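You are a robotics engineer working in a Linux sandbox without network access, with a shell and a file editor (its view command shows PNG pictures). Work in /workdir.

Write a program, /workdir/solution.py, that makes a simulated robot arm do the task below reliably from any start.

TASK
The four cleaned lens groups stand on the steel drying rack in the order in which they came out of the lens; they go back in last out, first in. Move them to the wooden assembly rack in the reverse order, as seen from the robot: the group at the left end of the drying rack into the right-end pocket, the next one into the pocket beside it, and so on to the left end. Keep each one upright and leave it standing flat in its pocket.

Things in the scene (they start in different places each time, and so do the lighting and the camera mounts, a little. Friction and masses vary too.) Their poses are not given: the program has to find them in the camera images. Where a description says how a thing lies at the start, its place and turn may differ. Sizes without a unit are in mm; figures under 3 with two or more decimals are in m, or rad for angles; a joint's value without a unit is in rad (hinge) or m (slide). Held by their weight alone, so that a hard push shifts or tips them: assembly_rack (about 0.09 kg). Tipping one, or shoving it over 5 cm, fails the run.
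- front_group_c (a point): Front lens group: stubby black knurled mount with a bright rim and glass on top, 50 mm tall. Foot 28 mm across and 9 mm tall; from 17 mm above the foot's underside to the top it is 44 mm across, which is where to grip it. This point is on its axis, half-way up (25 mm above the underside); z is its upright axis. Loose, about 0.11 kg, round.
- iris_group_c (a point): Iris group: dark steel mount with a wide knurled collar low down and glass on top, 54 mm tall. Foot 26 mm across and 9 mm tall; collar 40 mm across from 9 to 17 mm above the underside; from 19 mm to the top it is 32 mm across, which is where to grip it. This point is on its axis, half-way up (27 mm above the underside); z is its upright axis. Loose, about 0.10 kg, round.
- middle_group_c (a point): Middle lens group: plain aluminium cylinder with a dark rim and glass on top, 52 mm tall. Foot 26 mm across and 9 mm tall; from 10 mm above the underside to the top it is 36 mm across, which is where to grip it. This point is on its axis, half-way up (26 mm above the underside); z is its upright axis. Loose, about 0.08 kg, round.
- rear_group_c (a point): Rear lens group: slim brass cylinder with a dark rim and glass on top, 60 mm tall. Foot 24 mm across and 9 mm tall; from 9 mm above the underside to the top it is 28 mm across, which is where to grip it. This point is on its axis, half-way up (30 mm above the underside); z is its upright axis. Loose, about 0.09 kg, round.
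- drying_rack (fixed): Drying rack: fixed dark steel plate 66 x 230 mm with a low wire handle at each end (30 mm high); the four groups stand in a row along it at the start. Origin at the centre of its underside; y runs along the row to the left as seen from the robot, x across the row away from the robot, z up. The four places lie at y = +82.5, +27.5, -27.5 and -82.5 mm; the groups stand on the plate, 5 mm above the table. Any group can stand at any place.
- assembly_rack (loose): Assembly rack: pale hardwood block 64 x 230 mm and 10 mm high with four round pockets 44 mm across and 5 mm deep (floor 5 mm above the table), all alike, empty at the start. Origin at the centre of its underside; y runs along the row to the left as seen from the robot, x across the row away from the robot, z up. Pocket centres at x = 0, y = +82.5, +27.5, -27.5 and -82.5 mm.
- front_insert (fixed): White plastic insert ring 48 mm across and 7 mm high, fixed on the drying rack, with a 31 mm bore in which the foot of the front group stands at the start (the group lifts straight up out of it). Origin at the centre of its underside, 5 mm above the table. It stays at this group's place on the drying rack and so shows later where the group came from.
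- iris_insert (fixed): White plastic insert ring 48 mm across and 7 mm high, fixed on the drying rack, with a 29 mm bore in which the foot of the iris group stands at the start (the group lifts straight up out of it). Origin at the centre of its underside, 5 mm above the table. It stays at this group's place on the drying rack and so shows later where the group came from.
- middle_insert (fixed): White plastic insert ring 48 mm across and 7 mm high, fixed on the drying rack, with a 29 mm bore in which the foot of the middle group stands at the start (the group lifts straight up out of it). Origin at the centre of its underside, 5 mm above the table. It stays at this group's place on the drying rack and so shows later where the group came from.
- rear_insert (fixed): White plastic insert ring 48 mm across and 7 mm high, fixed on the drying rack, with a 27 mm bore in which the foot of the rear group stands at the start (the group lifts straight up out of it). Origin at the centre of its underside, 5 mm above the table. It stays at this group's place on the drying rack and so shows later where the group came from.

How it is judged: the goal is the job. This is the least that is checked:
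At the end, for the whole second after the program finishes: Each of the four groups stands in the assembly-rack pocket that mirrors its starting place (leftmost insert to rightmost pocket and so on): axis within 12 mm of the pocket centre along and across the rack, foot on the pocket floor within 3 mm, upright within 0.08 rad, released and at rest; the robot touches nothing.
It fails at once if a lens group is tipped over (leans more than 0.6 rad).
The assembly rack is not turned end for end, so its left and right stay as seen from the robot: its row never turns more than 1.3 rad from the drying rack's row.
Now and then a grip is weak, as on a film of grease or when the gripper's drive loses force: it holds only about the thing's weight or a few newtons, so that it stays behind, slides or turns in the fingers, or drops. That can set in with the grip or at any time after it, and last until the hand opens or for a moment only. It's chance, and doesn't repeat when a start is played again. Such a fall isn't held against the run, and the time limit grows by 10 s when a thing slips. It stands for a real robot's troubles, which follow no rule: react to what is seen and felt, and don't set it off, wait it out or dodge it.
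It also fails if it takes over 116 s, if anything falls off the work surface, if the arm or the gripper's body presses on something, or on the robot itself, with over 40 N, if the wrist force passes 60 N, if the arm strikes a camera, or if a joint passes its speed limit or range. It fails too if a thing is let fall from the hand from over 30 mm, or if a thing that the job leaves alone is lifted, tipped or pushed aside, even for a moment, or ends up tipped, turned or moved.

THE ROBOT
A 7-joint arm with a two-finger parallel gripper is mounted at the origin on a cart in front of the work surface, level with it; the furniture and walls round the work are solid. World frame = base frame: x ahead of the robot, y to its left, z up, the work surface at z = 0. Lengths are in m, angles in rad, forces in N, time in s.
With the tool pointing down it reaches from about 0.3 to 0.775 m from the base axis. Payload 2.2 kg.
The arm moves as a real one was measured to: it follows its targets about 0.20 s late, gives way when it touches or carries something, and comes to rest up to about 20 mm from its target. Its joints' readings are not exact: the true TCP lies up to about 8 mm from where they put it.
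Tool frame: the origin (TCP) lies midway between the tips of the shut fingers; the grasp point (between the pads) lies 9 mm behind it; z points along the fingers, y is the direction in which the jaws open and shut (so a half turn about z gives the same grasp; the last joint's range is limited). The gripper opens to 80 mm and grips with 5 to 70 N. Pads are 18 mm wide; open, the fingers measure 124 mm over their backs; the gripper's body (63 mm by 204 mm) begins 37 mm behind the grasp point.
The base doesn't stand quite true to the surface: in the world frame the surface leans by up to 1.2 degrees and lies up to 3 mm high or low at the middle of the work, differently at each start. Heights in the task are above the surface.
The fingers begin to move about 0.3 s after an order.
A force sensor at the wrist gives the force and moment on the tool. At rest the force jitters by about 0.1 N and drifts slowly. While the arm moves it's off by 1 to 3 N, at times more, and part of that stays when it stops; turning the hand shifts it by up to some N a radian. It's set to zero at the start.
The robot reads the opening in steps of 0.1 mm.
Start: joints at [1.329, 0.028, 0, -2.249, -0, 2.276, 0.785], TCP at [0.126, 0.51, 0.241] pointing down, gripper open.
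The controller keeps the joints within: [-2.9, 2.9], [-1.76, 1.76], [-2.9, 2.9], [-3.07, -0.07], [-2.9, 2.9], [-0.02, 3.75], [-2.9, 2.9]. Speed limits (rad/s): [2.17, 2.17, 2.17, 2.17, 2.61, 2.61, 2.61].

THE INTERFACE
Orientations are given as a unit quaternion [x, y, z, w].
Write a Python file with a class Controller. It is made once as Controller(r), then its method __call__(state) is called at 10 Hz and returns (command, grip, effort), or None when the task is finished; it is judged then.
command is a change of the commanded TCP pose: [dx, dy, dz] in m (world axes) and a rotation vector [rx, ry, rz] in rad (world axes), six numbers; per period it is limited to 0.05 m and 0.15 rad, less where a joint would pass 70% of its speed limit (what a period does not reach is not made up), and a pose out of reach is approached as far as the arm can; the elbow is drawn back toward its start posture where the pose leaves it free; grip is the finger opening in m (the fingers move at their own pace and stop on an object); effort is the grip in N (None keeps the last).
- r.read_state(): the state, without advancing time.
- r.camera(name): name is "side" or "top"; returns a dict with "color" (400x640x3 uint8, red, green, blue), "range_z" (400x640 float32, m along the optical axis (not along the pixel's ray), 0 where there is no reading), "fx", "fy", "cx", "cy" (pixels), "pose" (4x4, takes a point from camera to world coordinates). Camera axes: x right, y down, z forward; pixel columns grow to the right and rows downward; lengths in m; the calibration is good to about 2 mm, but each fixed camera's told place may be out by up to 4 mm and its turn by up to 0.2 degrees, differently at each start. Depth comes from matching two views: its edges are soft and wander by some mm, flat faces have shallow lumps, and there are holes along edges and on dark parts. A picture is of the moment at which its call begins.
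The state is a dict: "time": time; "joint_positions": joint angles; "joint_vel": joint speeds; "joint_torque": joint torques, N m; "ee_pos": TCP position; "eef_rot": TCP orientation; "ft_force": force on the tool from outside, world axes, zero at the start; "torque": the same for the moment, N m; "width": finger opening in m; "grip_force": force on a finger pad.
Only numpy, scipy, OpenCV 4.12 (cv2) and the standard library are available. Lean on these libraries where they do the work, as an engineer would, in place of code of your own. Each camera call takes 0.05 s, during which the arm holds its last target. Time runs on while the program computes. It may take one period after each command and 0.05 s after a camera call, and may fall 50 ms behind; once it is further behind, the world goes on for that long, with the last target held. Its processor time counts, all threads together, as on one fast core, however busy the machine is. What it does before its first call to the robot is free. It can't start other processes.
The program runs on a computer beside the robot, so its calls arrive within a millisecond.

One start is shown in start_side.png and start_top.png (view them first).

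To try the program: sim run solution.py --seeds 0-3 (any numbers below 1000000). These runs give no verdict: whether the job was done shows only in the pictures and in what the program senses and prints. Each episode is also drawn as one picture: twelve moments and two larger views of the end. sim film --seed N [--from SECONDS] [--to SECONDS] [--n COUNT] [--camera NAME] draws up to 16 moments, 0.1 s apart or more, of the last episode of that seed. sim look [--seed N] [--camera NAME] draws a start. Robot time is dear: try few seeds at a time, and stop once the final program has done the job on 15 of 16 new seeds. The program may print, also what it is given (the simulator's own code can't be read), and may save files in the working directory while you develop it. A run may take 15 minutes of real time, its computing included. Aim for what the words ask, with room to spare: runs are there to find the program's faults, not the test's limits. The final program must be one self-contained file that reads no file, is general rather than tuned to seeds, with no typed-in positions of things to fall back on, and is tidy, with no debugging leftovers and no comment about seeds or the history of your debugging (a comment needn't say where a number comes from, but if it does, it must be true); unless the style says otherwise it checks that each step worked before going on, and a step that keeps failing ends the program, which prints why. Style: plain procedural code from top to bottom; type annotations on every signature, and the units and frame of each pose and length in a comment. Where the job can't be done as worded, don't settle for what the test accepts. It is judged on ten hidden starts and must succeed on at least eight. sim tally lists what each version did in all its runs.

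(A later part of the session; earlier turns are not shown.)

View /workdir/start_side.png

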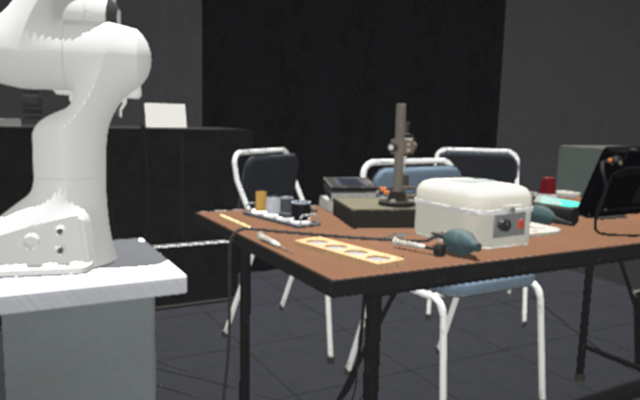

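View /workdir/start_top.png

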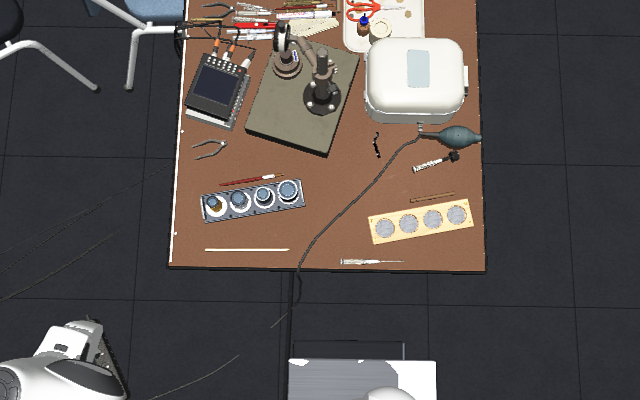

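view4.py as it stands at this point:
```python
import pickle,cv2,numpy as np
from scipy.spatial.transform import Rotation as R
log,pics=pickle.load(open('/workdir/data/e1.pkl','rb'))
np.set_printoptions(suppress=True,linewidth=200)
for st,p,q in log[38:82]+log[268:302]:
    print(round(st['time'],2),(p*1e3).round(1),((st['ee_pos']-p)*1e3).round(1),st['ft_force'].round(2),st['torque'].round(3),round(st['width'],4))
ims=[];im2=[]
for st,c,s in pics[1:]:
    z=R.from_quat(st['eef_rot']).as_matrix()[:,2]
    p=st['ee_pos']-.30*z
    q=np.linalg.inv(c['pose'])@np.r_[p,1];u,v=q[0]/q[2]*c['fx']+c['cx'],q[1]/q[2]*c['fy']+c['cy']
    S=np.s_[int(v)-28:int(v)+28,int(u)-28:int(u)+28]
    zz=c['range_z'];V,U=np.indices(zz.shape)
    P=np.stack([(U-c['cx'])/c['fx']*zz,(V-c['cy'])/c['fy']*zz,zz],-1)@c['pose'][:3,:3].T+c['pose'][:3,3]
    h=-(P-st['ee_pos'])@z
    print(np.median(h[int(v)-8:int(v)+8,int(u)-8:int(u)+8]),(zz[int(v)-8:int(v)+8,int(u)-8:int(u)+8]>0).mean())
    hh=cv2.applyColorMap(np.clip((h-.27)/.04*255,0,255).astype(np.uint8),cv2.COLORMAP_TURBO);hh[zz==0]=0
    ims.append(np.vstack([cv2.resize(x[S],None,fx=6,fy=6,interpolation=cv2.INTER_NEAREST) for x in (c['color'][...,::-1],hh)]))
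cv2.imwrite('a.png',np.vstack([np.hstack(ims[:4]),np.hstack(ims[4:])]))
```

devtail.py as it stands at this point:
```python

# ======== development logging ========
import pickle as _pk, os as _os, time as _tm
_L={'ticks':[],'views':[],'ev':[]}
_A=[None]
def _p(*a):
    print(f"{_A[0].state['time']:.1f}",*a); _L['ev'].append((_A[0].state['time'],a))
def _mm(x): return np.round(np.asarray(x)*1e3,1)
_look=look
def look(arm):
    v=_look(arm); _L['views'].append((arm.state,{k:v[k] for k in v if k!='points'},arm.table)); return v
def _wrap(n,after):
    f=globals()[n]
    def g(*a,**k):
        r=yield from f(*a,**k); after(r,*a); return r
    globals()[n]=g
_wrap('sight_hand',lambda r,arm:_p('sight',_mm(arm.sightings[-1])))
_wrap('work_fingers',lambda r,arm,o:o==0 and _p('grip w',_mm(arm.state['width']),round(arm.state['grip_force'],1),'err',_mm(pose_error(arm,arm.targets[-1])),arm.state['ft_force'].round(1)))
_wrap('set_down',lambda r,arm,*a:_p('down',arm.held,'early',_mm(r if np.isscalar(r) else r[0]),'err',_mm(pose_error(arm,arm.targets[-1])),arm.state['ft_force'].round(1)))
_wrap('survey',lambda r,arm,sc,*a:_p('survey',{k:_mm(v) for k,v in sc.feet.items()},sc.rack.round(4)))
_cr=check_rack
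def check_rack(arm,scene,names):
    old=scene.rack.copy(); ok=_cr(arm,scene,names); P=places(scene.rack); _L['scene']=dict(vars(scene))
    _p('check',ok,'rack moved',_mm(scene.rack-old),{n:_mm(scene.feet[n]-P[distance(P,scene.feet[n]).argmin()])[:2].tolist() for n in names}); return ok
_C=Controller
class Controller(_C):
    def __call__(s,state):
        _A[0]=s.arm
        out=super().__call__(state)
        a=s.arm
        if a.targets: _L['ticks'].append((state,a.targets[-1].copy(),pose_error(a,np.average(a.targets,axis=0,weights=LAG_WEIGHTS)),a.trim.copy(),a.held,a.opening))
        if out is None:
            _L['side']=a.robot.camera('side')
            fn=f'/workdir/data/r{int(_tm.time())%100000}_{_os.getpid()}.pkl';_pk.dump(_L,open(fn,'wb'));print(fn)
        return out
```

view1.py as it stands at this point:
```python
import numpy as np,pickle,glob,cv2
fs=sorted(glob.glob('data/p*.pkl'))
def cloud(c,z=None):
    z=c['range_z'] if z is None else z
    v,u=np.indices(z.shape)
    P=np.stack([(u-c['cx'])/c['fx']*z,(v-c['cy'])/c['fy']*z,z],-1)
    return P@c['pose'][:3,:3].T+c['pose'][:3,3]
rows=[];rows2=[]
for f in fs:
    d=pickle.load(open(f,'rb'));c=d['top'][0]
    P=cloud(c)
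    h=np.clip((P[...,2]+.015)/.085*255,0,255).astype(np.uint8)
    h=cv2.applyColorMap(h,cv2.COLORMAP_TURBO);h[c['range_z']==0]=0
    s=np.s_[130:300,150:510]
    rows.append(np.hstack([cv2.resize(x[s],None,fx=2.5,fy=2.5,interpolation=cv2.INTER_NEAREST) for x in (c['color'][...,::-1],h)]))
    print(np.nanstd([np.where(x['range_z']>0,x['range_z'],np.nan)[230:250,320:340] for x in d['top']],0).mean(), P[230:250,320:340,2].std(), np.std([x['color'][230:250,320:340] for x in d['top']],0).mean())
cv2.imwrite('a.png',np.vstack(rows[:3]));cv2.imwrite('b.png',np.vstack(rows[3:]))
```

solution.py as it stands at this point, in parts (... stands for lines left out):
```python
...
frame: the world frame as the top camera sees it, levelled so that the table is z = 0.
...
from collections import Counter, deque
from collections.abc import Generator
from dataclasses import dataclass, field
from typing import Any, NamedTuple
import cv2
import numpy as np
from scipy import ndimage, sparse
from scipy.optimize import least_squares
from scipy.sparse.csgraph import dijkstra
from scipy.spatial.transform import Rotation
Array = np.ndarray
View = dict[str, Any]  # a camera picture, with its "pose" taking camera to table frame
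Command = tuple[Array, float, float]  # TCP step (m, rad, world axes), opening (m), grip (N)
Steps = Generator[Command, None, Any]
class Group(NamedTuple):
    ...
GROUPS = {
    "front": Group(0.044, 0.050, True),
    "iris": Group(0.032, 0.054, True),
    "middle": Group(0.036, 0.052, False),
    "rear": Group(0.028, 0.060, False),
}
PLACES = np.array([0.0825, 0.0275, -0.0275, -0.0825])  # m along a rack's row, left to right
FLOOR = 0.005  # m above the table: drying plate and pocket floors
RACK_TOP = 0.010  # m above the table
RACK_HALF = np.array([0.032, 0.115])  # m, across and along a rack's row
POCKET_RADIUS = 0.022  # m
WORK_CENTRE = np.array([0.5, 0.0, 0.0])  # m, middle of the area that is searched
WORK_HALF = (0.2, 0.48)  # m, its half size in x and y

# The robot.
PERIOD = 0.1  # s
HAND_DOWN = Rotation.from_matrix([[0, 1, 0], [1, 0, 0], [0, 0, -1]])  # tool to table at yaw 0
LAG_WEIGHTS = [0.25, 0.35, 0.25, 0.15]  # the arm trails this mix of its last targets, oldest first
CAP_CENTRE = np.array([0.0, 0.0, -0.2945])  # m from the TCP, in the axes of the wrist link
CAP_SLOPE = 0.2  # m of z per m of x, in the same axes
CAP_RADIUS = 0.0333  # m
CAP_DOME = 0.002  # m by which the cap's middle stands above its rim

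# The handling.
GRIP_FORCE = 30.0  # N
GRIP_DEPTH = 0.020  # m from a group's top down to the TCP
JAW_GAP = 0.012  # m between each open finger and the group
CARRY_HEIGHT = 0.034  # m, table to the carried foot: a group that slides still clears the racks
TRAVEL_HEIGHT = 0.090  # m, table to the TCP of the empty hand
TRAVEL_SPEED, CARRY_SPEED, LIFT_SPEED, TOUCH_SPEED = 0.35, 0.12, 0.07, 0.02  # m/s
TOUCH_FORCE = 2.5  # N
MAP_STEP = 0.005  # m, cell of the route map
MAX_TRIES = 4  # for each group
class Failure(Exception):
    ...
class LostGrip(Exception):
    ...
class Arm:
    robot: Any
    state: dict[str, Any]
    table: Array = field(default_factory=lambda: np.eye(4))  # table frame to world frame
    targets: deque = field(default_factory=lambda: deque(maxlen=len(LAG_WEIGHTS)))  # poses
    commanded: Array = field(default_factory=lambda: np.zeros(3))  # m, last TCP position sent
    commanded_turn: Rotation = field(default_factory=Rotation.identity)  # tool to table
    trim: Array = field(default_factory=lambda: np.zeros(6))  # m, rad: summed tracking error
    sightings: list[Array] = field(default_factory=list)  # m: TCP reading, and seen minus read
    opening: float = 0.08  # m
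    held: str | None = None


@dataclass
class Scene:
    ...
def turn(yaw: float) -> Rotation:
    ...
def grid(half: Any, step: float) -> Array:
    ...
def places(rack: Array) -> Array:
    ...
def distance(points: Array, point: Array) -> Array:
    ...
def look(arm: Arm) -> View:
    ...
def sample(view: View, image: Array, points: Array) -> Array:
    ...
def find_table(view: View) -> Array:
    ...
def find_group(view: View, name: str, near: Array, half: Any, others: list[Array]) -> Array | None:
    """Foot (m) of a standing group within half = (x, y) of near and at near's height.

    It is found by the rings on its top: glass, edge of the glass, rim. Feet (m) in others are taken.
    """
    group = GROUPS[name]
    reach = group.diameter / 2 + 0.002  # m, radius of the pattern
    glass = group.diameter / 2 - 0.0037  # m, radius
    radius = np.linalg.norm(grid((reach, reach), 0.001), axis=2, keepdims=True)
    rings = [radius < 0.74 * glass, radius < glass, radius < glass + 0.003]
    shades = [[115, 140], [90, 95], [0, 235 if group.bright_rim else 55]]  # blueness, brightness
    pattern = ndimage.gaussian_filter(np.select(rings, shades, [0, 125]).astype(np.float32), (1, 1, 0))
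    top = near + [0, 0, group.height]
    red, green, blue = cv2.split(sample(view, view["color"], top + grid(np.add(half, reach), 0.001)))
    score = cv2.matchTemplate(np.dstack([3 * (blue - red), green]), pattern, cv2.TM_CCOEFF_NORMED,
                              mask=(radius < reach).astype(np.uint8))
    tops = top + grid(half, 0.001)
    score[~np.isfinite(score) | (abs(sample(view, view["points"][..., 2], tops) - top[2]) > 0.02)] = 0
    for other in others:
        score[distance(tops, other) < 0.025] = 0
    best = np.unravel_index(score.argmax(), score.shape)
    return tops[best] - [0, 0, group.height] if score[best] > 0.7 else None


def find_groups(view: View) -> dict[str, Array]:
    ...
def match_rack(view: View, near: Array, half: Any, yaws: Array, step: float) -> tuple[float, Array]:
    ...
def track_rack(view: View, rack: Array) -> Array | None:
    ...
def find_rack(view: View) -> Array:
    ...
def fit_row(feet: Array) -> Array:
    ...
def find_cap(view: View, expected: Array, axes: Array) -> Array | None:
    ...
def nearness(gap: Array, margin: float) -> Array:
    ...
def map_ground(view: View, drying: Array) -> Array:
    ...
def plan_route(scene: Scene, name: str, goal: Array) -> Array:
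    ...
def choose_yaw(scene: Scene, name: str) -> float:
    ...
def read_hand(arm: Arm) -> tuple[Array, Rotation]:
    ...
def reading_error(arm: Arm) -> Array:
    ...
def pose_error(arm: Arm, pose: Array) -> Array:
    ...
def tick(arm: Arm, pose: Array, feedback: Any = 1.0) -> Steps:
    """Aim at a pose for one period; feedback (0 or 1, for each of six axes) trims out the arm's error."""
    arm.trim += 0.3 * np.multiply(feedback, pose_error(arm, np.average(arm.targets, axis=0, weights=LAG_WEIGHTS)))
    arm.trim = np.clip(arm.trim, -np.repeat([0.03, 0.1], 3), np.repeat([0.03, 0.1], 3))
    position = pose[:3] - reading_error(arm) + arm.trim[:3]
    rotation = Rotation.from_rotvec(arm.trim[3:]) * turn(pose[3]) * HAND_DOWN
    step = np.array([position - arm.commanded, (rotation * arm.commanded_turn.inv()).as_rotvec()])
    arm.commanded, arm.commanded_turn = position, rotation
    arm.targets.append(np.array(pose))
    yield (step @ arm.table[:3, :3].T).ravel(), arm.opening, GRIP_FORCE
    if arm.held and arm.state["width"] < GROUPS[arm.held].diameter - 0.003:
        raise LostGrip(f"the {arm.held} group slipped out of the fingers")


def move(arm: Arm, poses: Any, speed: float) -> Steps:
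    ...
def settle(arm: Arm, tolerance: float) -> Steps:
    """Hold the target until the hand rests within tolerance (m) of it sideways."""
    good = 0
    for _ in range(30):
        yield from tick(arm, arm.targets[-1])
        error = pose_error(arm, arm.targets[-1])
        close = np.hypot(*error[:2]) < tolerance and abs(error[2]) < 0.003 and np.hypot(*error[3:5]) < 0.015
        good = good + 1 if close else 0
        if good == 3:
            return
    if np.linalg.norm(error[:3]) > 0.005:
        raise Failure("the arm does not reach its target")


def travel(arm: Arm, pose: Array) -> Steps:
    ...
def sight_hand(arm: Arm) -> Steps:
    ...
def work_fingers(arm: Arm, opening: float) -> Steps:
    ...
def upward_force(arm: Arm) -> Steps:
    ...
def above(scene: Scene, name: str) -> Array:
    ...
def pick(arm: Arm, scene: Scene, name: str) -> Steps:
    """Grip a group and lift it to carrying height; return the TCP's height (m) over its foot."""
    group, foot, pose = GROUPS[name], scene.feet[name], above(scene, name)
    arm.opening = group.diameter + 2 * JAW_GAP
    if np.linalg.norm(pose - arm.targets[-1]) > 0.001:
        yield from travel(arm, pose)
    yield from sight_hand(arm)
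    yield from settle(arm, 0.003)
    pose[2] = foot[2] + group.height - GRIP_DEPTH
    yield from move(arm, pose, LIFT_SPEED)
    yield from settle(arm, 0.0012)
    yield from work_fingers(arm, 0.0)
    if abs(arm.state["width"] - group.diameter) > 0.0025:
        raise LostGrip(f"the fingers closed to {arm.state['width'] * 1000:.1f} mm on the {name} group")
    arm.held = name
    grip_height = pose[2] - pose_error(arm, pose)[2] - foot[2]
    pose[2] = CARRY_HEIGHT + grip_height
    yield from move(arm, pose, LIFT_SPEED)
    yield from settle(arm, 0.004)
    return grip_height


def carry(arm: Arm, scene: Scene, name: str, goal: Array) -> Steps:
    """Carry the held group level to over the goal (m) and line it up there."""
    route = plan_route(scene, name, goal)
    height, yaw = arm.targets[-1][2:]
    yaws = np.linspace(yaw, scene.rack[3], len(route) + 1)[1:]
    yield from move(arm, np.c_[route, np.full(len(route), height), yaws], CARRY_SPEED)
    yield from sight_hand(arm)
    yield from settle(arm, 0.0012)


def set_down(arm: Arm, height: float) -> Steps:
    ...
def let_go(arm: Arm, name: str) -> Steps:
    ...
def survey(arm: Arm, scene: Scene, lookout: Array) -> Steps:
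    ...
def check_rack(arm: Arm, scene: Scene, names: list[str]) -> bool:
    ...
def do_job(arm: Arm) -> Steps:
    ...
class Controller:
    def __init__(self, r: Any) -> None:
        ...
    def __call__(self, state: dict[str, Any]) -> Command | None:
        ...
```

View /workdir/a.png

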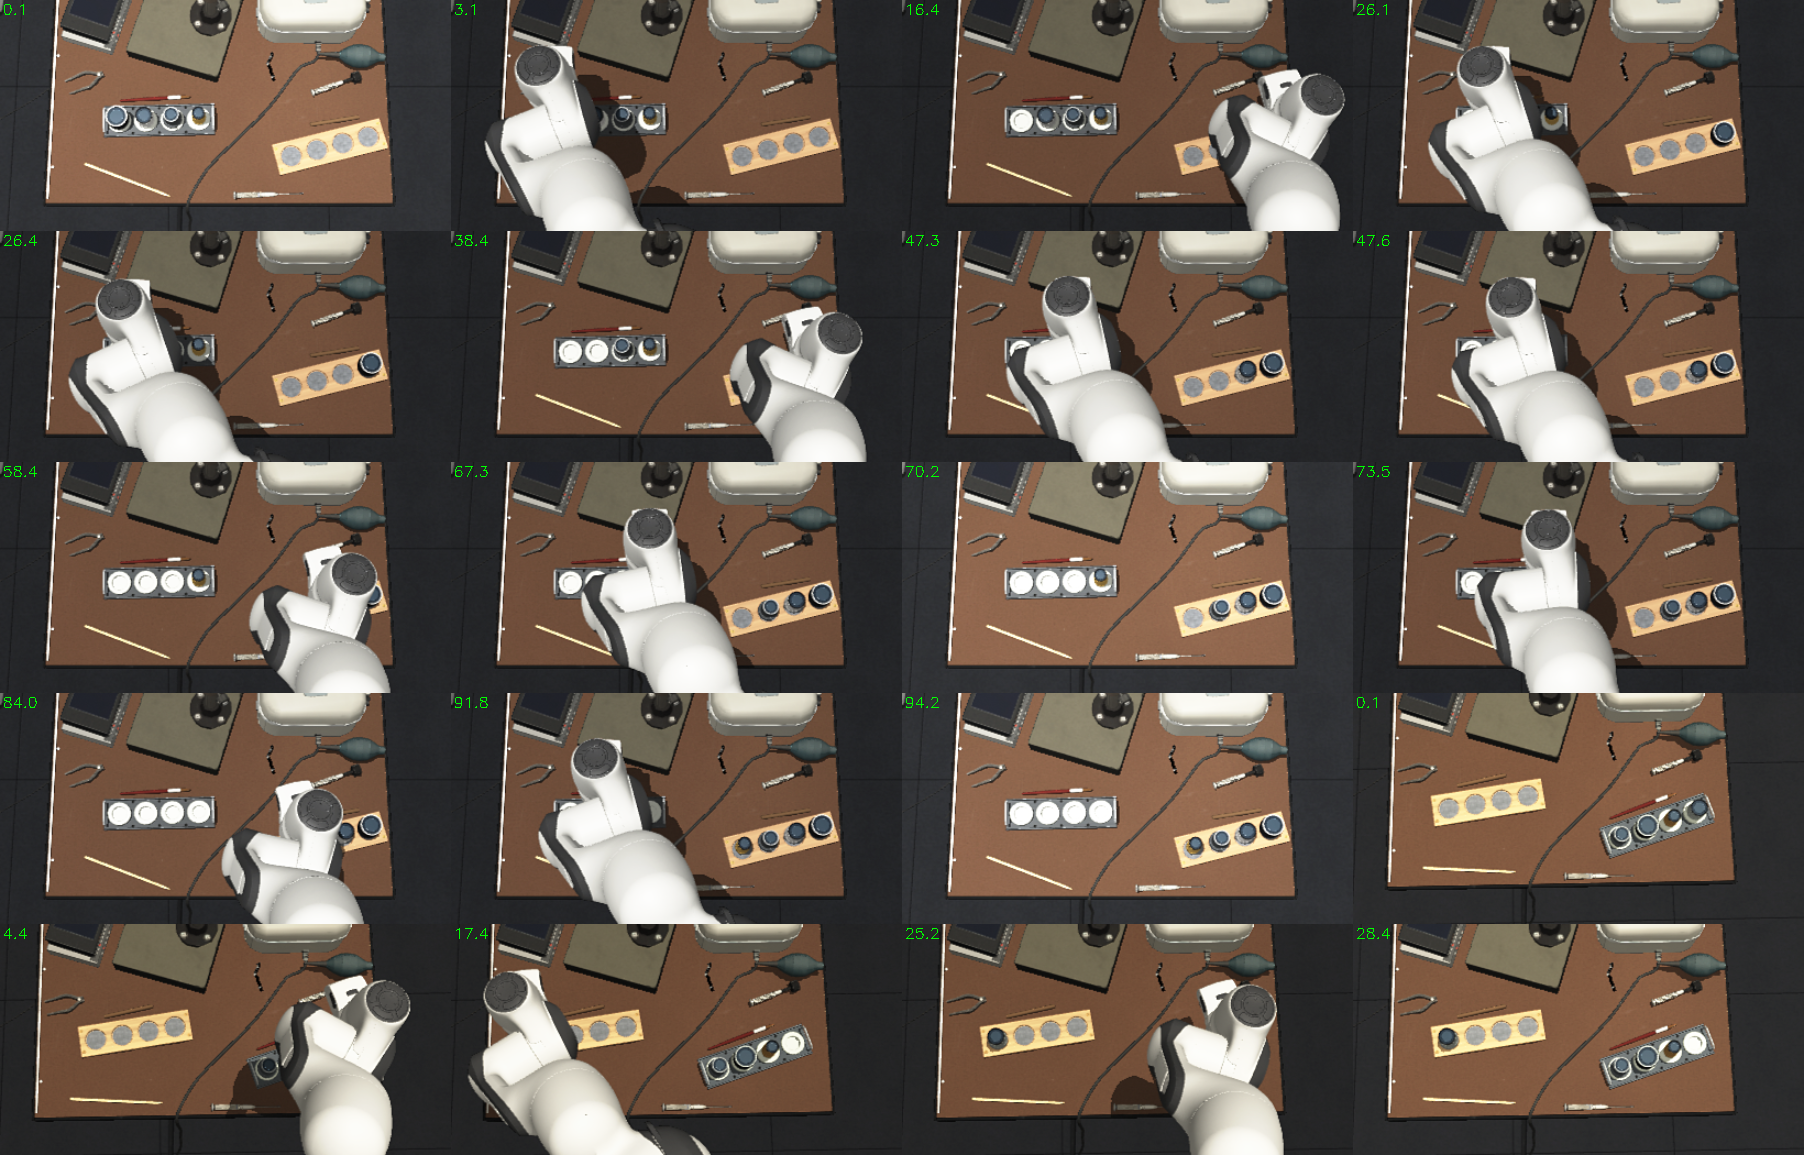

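```bash
cd /workdir; cat > t4.py <<'E'
import pickle,numpy as np,cv2
A=pickle.load(open('data/r14863_1339.pkl','rb'))['views'];B=pickle.load(open('data/r14806_1340.pkl','rb'))['views']
ims=[A[0][1]['color'][170:230,215:335],A[1][1]['color'][170:230,215:335],A[3][1]['color'][170:230,215:335],A[-1][1]['color'][190:250,372:492],B[0][1]['color'][180:240,350:470],B[-1][1]['color'][180:240,350:470],B[-1][1]['color'][160:220,195:315],A[-2][1]['color'][190:250,372:492]]
ims=[cv2.resize(i[...,::-1],None,fx=7,fy=7,interpolation=cv2.INTER_NEAREST) for i in ims]
cv2.imwrite('a.png',np.vstack([np.hstack(ims[i:i+2]) for i in (0,2,4,6)]))
E
python3 t4.py
cat > fitarm.py <<'E'
import pickle,numpy as np
from scipy.optimize import minimize
log,_=pickle.load(open('data/e1.pkl','rb'))
t=np.array([l[0]['time'] for l in log]);p=np.array([l[1] for l in log]);e=np.array([l[0]['ee_pos'] for l in log])
for k in list(range(74,215)): print(round(t[k],1),(p[k]*1e3).round(1),(e[k]*1e3).round(1))
E
python3 fitarm.py | sed -n '35,65p;100,141p'
```

View /workdir/a.png

```text
11.1 [488. 200. 100.] [480.9 199.6 101.2]
11.2 [488. 200. 100.] [480.9 199.6 101.2]
11.3 [488. 200. 100.] [480.9 199.6 101.2]
11.4 [484. 200. 100.] [480.9 199.6 101.2]
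11.5 [484. 200. 100.] [480.8 199.9 101.2]
11.6 [484. 200. 100.] [480.5 200.5 101.2]
11.7 [484. 200. 100.] [480.4 200.8 101.2]
11.8 [484. 200. 100.] [480.4 200.9 101.2]
11.9 [484. 200. 100.] [480.4 200.9 101.2]
12.0 [484. 200. 100.] [480.4 200.8 101.2]
12.1 [484. 200. 100.] [480.4 200.8 101.2]
12.2 [484. 200. 100.] [480.4 200.8 101.2]
12.3 [484. 200. 100.] [480.4 200.8 101.2]
12.4 [480. 200. 100.] [480.4 200.8 101.2]
12.5 [480. 200. 100.] [480.2 201.1 101.1]
12.6 [480. 200. 100.] [479.5 201.5 100.8]
12.7 [480. 200. 100.] [479.1 201.6 100.6]
12.8 [480. 200. 100.] [479.  201.7 100.5]
12.9 [480. 200. 100.] [479.  201.7 100.5]
13.0 [480. 200. 100.] [479.  201.7 100.5]
13.1 [480. 200. 100.] [479.  201.7 100.5]
13.2 [480. 200. 100.] [479.  201.6 100.5]
13.3 [480. 200. 100.] [479.  201.6 100.5]
13.4 [480. 204. 100.] [479.  201.7 100.5]
13.5 [480. 204. 100.] [478.7 202.4 100.5]
13.6 [480. 204. 100.] [478.1 203.8 100.5]
13.7 [480. 204. 100.] [477.8 204.4 100.5]
13.8 [480. 204. 100.] [477.8 204.5 100.5]
13.9 [480. 204. 100.] [477.8 204.5 100.5]
14.0 [480. 204. 100.] [477.8 204.5 100.5]
14.1 [480. 204. 100.] [477.7 204.5 100.5]
17.6 [480. 200. 104.] [478.6 202.5 100.5]
17.7 [480. 200. 104.] [478.6 202.5 100.5]
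17.8 [480. 200. 104.] [478.6 202.5 100.5]
17.9 [480. 200. 104.] [478.6 202.5 100.5]
18.0 [480. 200. 104.] [478.6 202.5 100.5]
18.1 [480. 200. 104.] [478.6 202.5 100.5]
18.2 [480. 200. 104.] [478.6 202.5 100.5]
18.3 [480. 200. 104.] [478.6 202.5 100.5]
18.4 [480. 200. 108.] [478.6 202.5 100.5]
18.5 [480. 200. 108.] [478.6 202.5 100.6]
18.6 [480. 200. 108.] [478.9 202.6 101.2]
18.7 [480. 200. 108.] [479.1 202.7 101.7]
18.8 [480. 200. 108.] [479.2 202.8 102. ]
18.9 [480. 200. 108.] [479.2 202.8 102. ]
19.0 [480. 200. 108.] [479.2 202.8 102. ]
19.1 [480. 200. 108.] [479.2 202.8 102. ]
19.2 [480. 200. 108.] [479.2 202.8 102. ]
19.3 [480. 200. 108.] [479.2 202.8 102. ]
19.4 [480. 200. 104.] [479.2 202.8 102. ]
19.5 [480. 200. 104.] [479.2 202.8 102. ]
19.6 [480. 200. 104.] [479.2 202.8 102. ]
19.7 [480. 200. 104.] [479.2 202.8 102. ]
19.8 [480. 200. 104.] [479.2 202.8 102. ]
19.9 [480. 200. 104.] [479.2 202.8 102. ]
20.0 [480. 200. 104.] [479.2 202.8 102. ]
20.1 [480. 200. 104.] [479.2 202.8 102. ]
20.2 [480. 200. 104.] [479.2 202.8 102. ]
20.3 [480. 200. 104.] [479.2 202.8 102. ]
20.4 [480. 200. 100.] [479.2 202.8 102. ]
20.5 [480. 200. 100.] [479.  202.7 101.9]
20.6 [480. 200. 100.] [478.6 202.5 101.6]
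20.7 [480. 200. 100.] [478.3 202.4 101.4]
20.8 [480. 200. 100.] [478.3 202.4 101.3]
20.9 [480. 200. 100.] [478.3 202.4 101.3]
21.0 [480. 200. 100.] [478.3 202.4 101.3]
21.1 [480. 200. 100.] [478.3 202.4 101.3]
21.2 [480. 200. 100.] [478.3 202.4 101.3]
21.3 [480. 200. 100.] [478.3 202.4 101.3]
21.4 [480. 200. 100.] [478.3 202.4 101.3]
21.5 [480. 200. 100.] [478.3 202.1 101.3]
21.6 [480. 200. 100.] [478.5 201.6 101.2]
21.7 [480. 200. 100.] [478.7 202.1 100.7]
```

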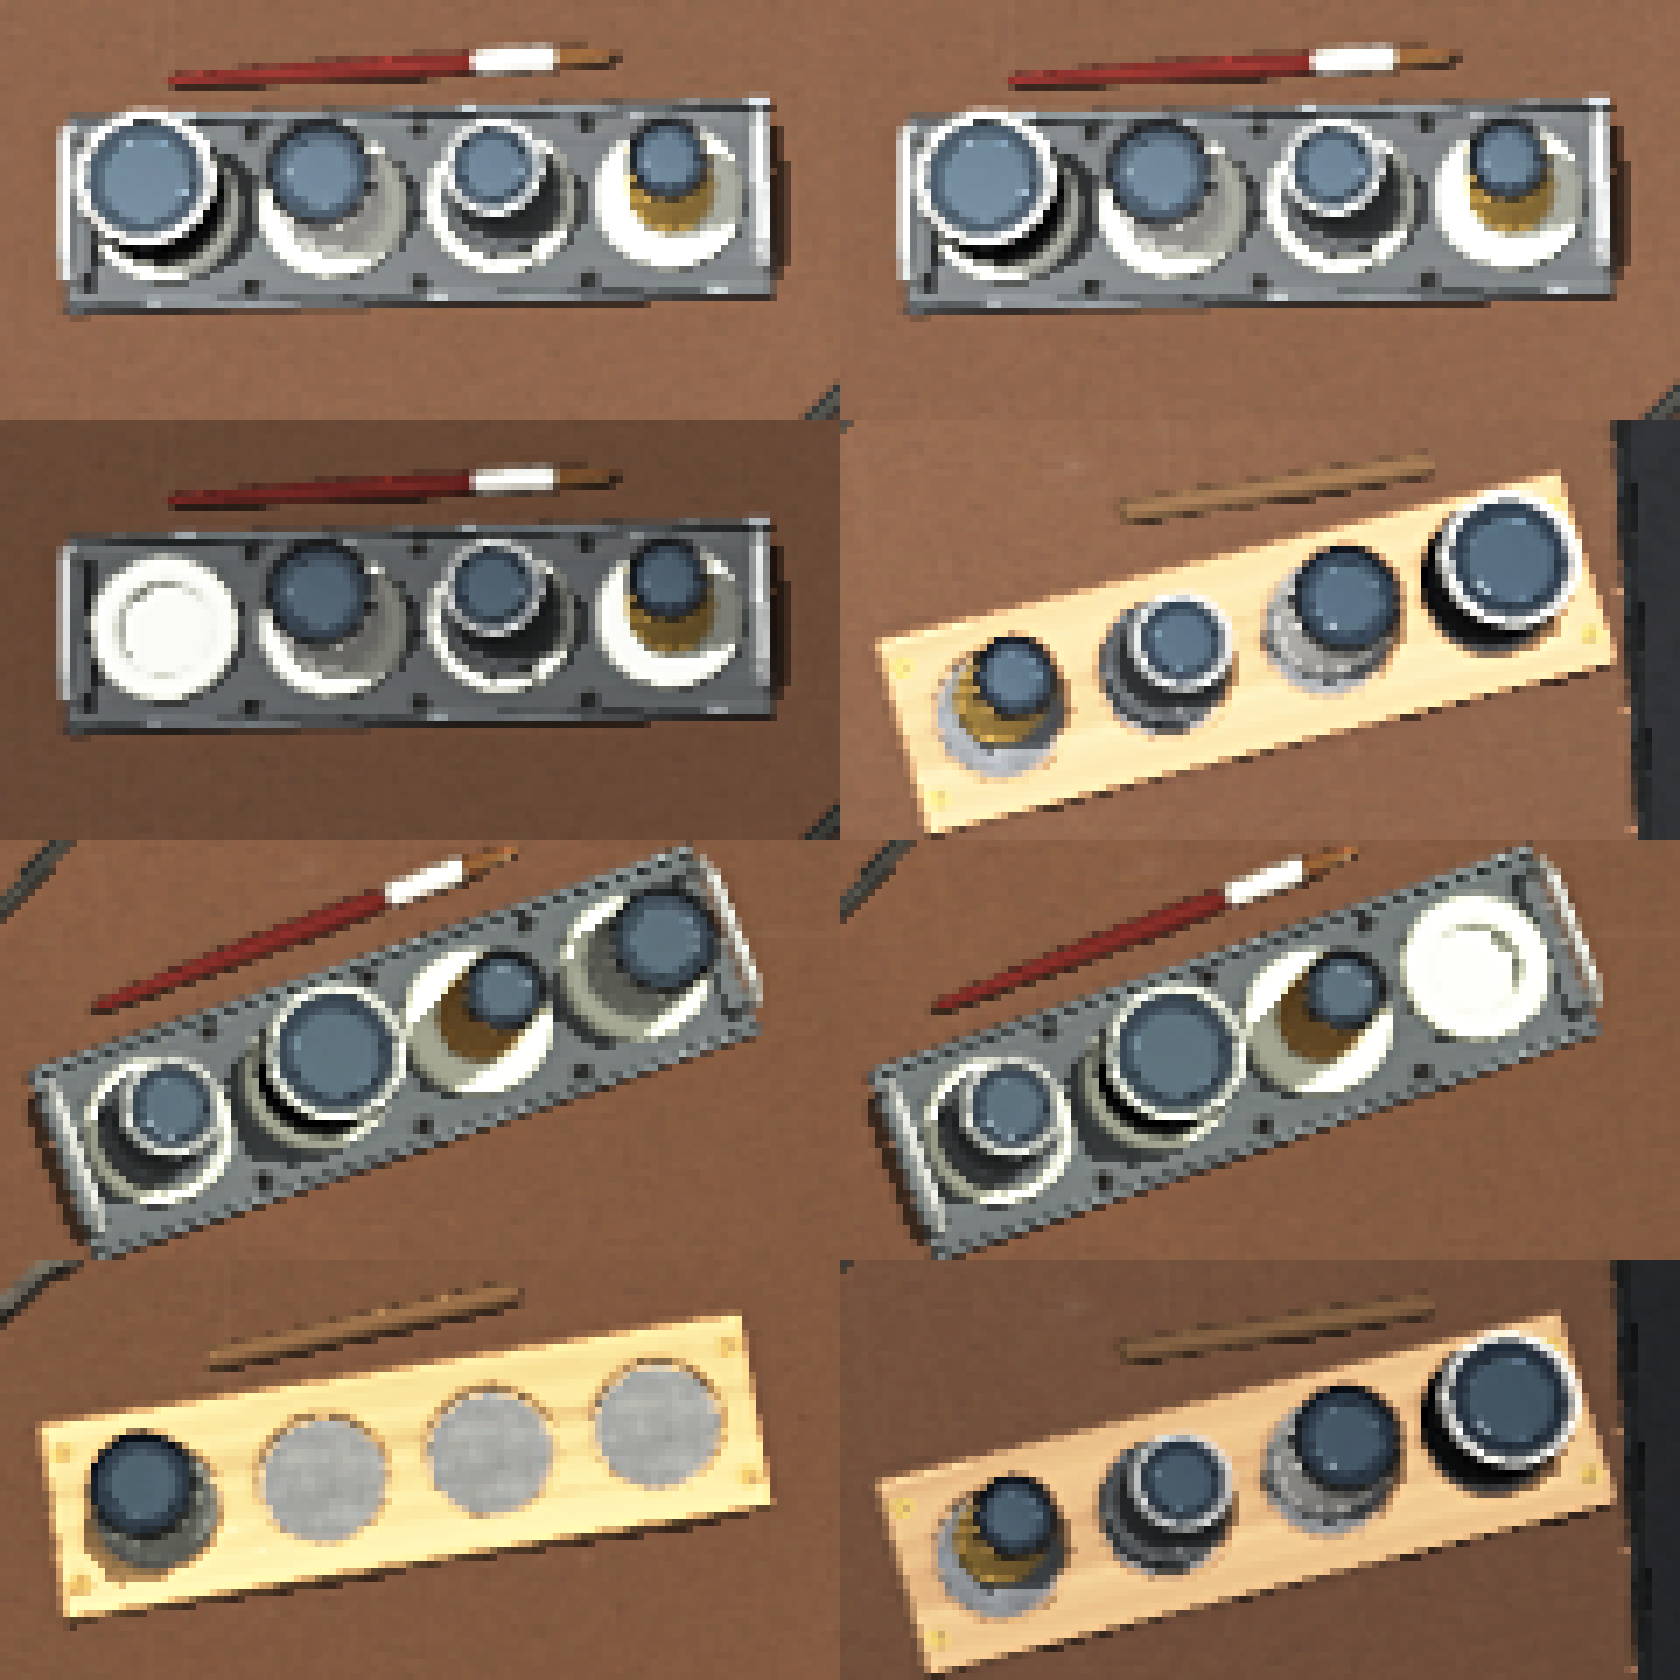

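```bash
cd /workdir; python3 - <<'E'
s=open('solution.py').read()
s=s.replace('''    shades = [[115, 140], [90, 95], [0, 235 if group.bright_rim else 55]]  # blueness, brightness
    pattern = ndimage.gaussian_filter(np.select(rings, shades, [0, 125]).astype(np.float32), (1, 1, 0))
''','''    shades = [[1, 0], [1, -0.35], [0, 0.6] if group.bright_rim else [0.4, -0.8]]  # blueness, log brightness
    pattern = ndimage.gaussian_filter(np.select(rings, shades, [0, 0]).astype(np.float32), (1, 1, 0))
''')
s=s.replace('''    red, green, blue = cv2.split(sample(view, view["color"], top + grid(np.add(half, reach), 0.001)))
    score = cv2.matchTemplate(np.dstack([3 * (blue - red), green]), pattern, cv2.TM_CCOEFF_NORMED,
                              mask=(radius < reach).astype(np.uint8))
''','''    red, green, blue = cv2.split(np.log(10 + sample(view, view["color"], top + grid(np.add(half, reach), 0.001))))
    image = np.dstack([np.clip(5 * (blue - red), 0, 1), green])
    score = cv2.matchTemplate(image, pattern, cv2.TM_CCOEFF_NORMED, mask=(radius < reach).astype(np.uint8))
''')
s=s.replace('''    arm.trim += 0.3 * np.multiply(feedback, pose_error(arm, np.average(arm.targets, axis=0, weights=LAG_WEIGHTS)))
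    arm.trim = np.clip(arm.trim, -np.repeat([0.03, 0.1], 3), np.repeat([0.03, 0.1], 3))
''','''    error = pose_error(arm, np.average(arm.targets, axis=0, weights=LAG_WEIGHTS))
    arm.trim += np.multiply(feedback, 0.3 * error + 0.65 * (error - arm.last_error))  # PI control
    arm.trim, arm.last_error = np.clip(arm.trim, -TRIM_LIMIT, TRIM_LIMIT), error
''')
s=s.replace('''# m, rad: summed tracking error
''','''# m, rad: added to the target
    last_error: Array = field(default_factory=lambda: np.zeros(6))  # m, rad: tracking error
''')
s=s.replace('''CAP_CENTRE =''','''TRIM_LIMIT = np.repeat([0.03, 0.1], 3)  # m, rad: most that is added to a target to cancel friction
CAP_CENTRE =''',1)
s=s.replace("    yield from settle(arm, 0.003)\n","    yield from settle(arm, 0.005)\n").replace("settle(arm, 0.0012)","settle(arm, 0.0015)")
s=s.replace("abs(error[2]) < 0.003 and","abs(error[2]) < tolerance + 0.0015 and")
s=s.replace("        if good == 3:","        if good == 2:")
open('solution.py','w').write(s)
d=open('devtail.py').read()
d=d.replace("_C=Controller\n",'''_wf=work_fingers
def work_fingers(arm,o):
    _L.setdefault('sides',[]).append((arm.robot.read_state(),arm.robot.camera('side'),o,arm.targets[-1].copy(),pose_error(arm,arm.targets[-1])))
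    if o==0: _p('pre err',_mm(pose_error(arm,arm.targets[-1])),arm.state['ft_force'].round(1))
    yield from _wf(arm,o)
np.set_printoptions(suppress=True,linewidth=200)
_C=Controller
''').replace("a.targets[-1].copy(),pose_error(a,np.average(a.targets,axis=0,weights=LAG_WEIGHTS))","a.targets[-1].copy(),a.last_error.copy()")
open('devtail.py','w').write(d)
E
cat > t5.py <<'E'
import solution as S,pickle,glob,numpy as np,cv2
np.set_printoptions(suppress=True,linewidth=200,precision=2)
mt=cv2.matchTemplate;last=[]
def spy(*a,**k):
    r=mt(*a,**k);last.append(r);return r
cv2.matchTemplate=spy
class R:
    def __init__(s,c): s.c=c
    def read_state(s): return {}
    def camera(s,n): return s.c
def test(tag,v):
    last.clear()
    try: f=S.find_groups(v)
    except S.Failure as e: print(tag,e,[np.nanmax(x) for x in last]);return
    b=[];sec=[]
    for x in last:
        x=x.copy();b.append(x.max());i=np.unravel_index(x.argmax(),x.shape);x[max(0,i[0]-20):i[0]+20,max(0,i[1]-20):i[1]+20]=0;sec.append(x.max())
    P=np.array(sorted(f.values(),key=lambda p:-p[1]))
    print(tag,np.array(b),np.array(sec),np.linalg.norm(np.diff(P,axis=0),axis=1)*1e3)
for f in sorted(glob.glob('data/p*.pkl')):
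    d=pickle.load(open(f,'rb'));arm=S.Arm(R(d['top'][0]),{});arm.table=S.find_table(S.look(arm));test(f,S.look(arm))
for f,idx in (('data/r14863_1339.pkl',(3,10,13,14)),('data/r14806_1340.pkl',(-1,))):
    L=pickle.load(open(f,'rb'))
    for i in idx: test(f+str(i),S.look(S.Arm(R(L['views'][i][1]),{})))
E
python3 t5.py
```

```text
data/p0_861.pkl [0.92 0.89 0.89 0.85] [0.72 0.67 0.44 0.33] [55.03 54.41 55.66]
data/p10_1153.pkl [0.94 0.93 0.9  0.89] [0.71 0.74 0.42 0.36] [55.08 55.15 55.08]
data/p11_1156.pkl [0.93 0.9  0.83 0.83] [0.74 0.68 0.48 0.4 ] [54.08 56.01 54.04]
data/p12_1169.pkl [0.87 0.87 0.88 0.82] [0.66 0.62 0.5  0.42] [55.15 54.08 55.15]
data/p13_1175.pkl [0.92 0.91 0.88 0.87] [0.71 0.73 0.48 0.38] [54.41 56.32 54.12]
data/p14_1172.pkl [0.94 0.91 0.9  0.85] [0.72 0.66 0.51 0.4 ] [55.23 54.33 55.23]
data/p15_1204.pkl [0.91 0.88 0.86 0.79] [0.61 0.55 0.4  0.31] [55.44 55.44 55.44]
data/p16_1196.pkl [0.89 0.9  0.85 0.84] [0.72 0.71 0.47 0.44] [55.44 55.58 55.33]
data/p17_1193.pkl [0.92 0.9  0.9  0.87] [0.65 0.69 0.47 0.34] [55.04 55.04 55.04]
data/p18_1213.pkl [0.92 0.89 0.84 0.85] [0.72 0.72 0.47 0.39] [55.08 55.04 55.08]
data/p19_1226.pkl [0.9  0.9  0.88 0.82] [0.72 0.7  0.47 0.37] [56.08 54.08 55.01]
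data/p1_858.pkl [0.9  0.89 0.9  0.85] [0.76 0.74 0.48 0.39] [56.01 54.01 56.01]
data/p2_866.pkl [0.9  0.89 0.86 0.81] [0.67 0.67 0.46 0.38] [53.94 56.09 54.13]
data/p3_863.pkl [0.9  0.87 0.83 0.83] [0.62 0.67 0.46 0.4 ] [54.15 55.01 54.08]
data/p4_896.pkl [0.88 0.9  0.86 0.85] [0.74 0.7  0.5  0.44] [55.04 54.08 55.08]
data/p5_899.pkl [0.85 0.89 0.89 0.83] [0.68 0.68 0.49 0.48] [55.33 54.33 55.33]
data/p6_1122.pkl [0.89 0.87 0.87 0.82] [0.63 0.61 0.49 0.38] [55.58 55.44 54.45]
data/p7_1123.pkl [0.88 0.87 0.85 0.81] [0.66 0.66 0.47 0.44] [54.15 56.32 54.15]
data/p8_1125.pkl [0.88 0.91 0.84 0.81] [0.62 0.61 0.49 0.45] [54.57 55.08 54.82]
data/p9_1121.pkl [0.86 0.89 0.91 0.85] [0.73 0.7  0.49 0.47] [55.79 55.79 54.12]
data/r14863_1339.pkl3 the middle group is not seen standing anywhere [np.float32(0.7475337), np.float32(0.8832209), np.float32(0.4650805)]
data/r14863_1339.pkl10 the rear group is not seen standing anywhere [np.float32(0.89848804), np.float32(0.87670213), np.float32(0.86065984), np.float32(0.38355395)]
data/r14863_1339.pkl13 the iris group is not seen standing anywhere [np.float32(0.900223), np.float32(0.49852553)]
data/r14863_1339.pkl14 [0.9  0.88 0.86 0.86] [0.75 0.72 0.46 0.37] [54.57 54.34 53.85]
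data/r14806_1340.pkl-1 [0.92 0.89 0.87 0.86] [0.72 0.68 0.41 0.35] [354.82  55.03  54.41]
```

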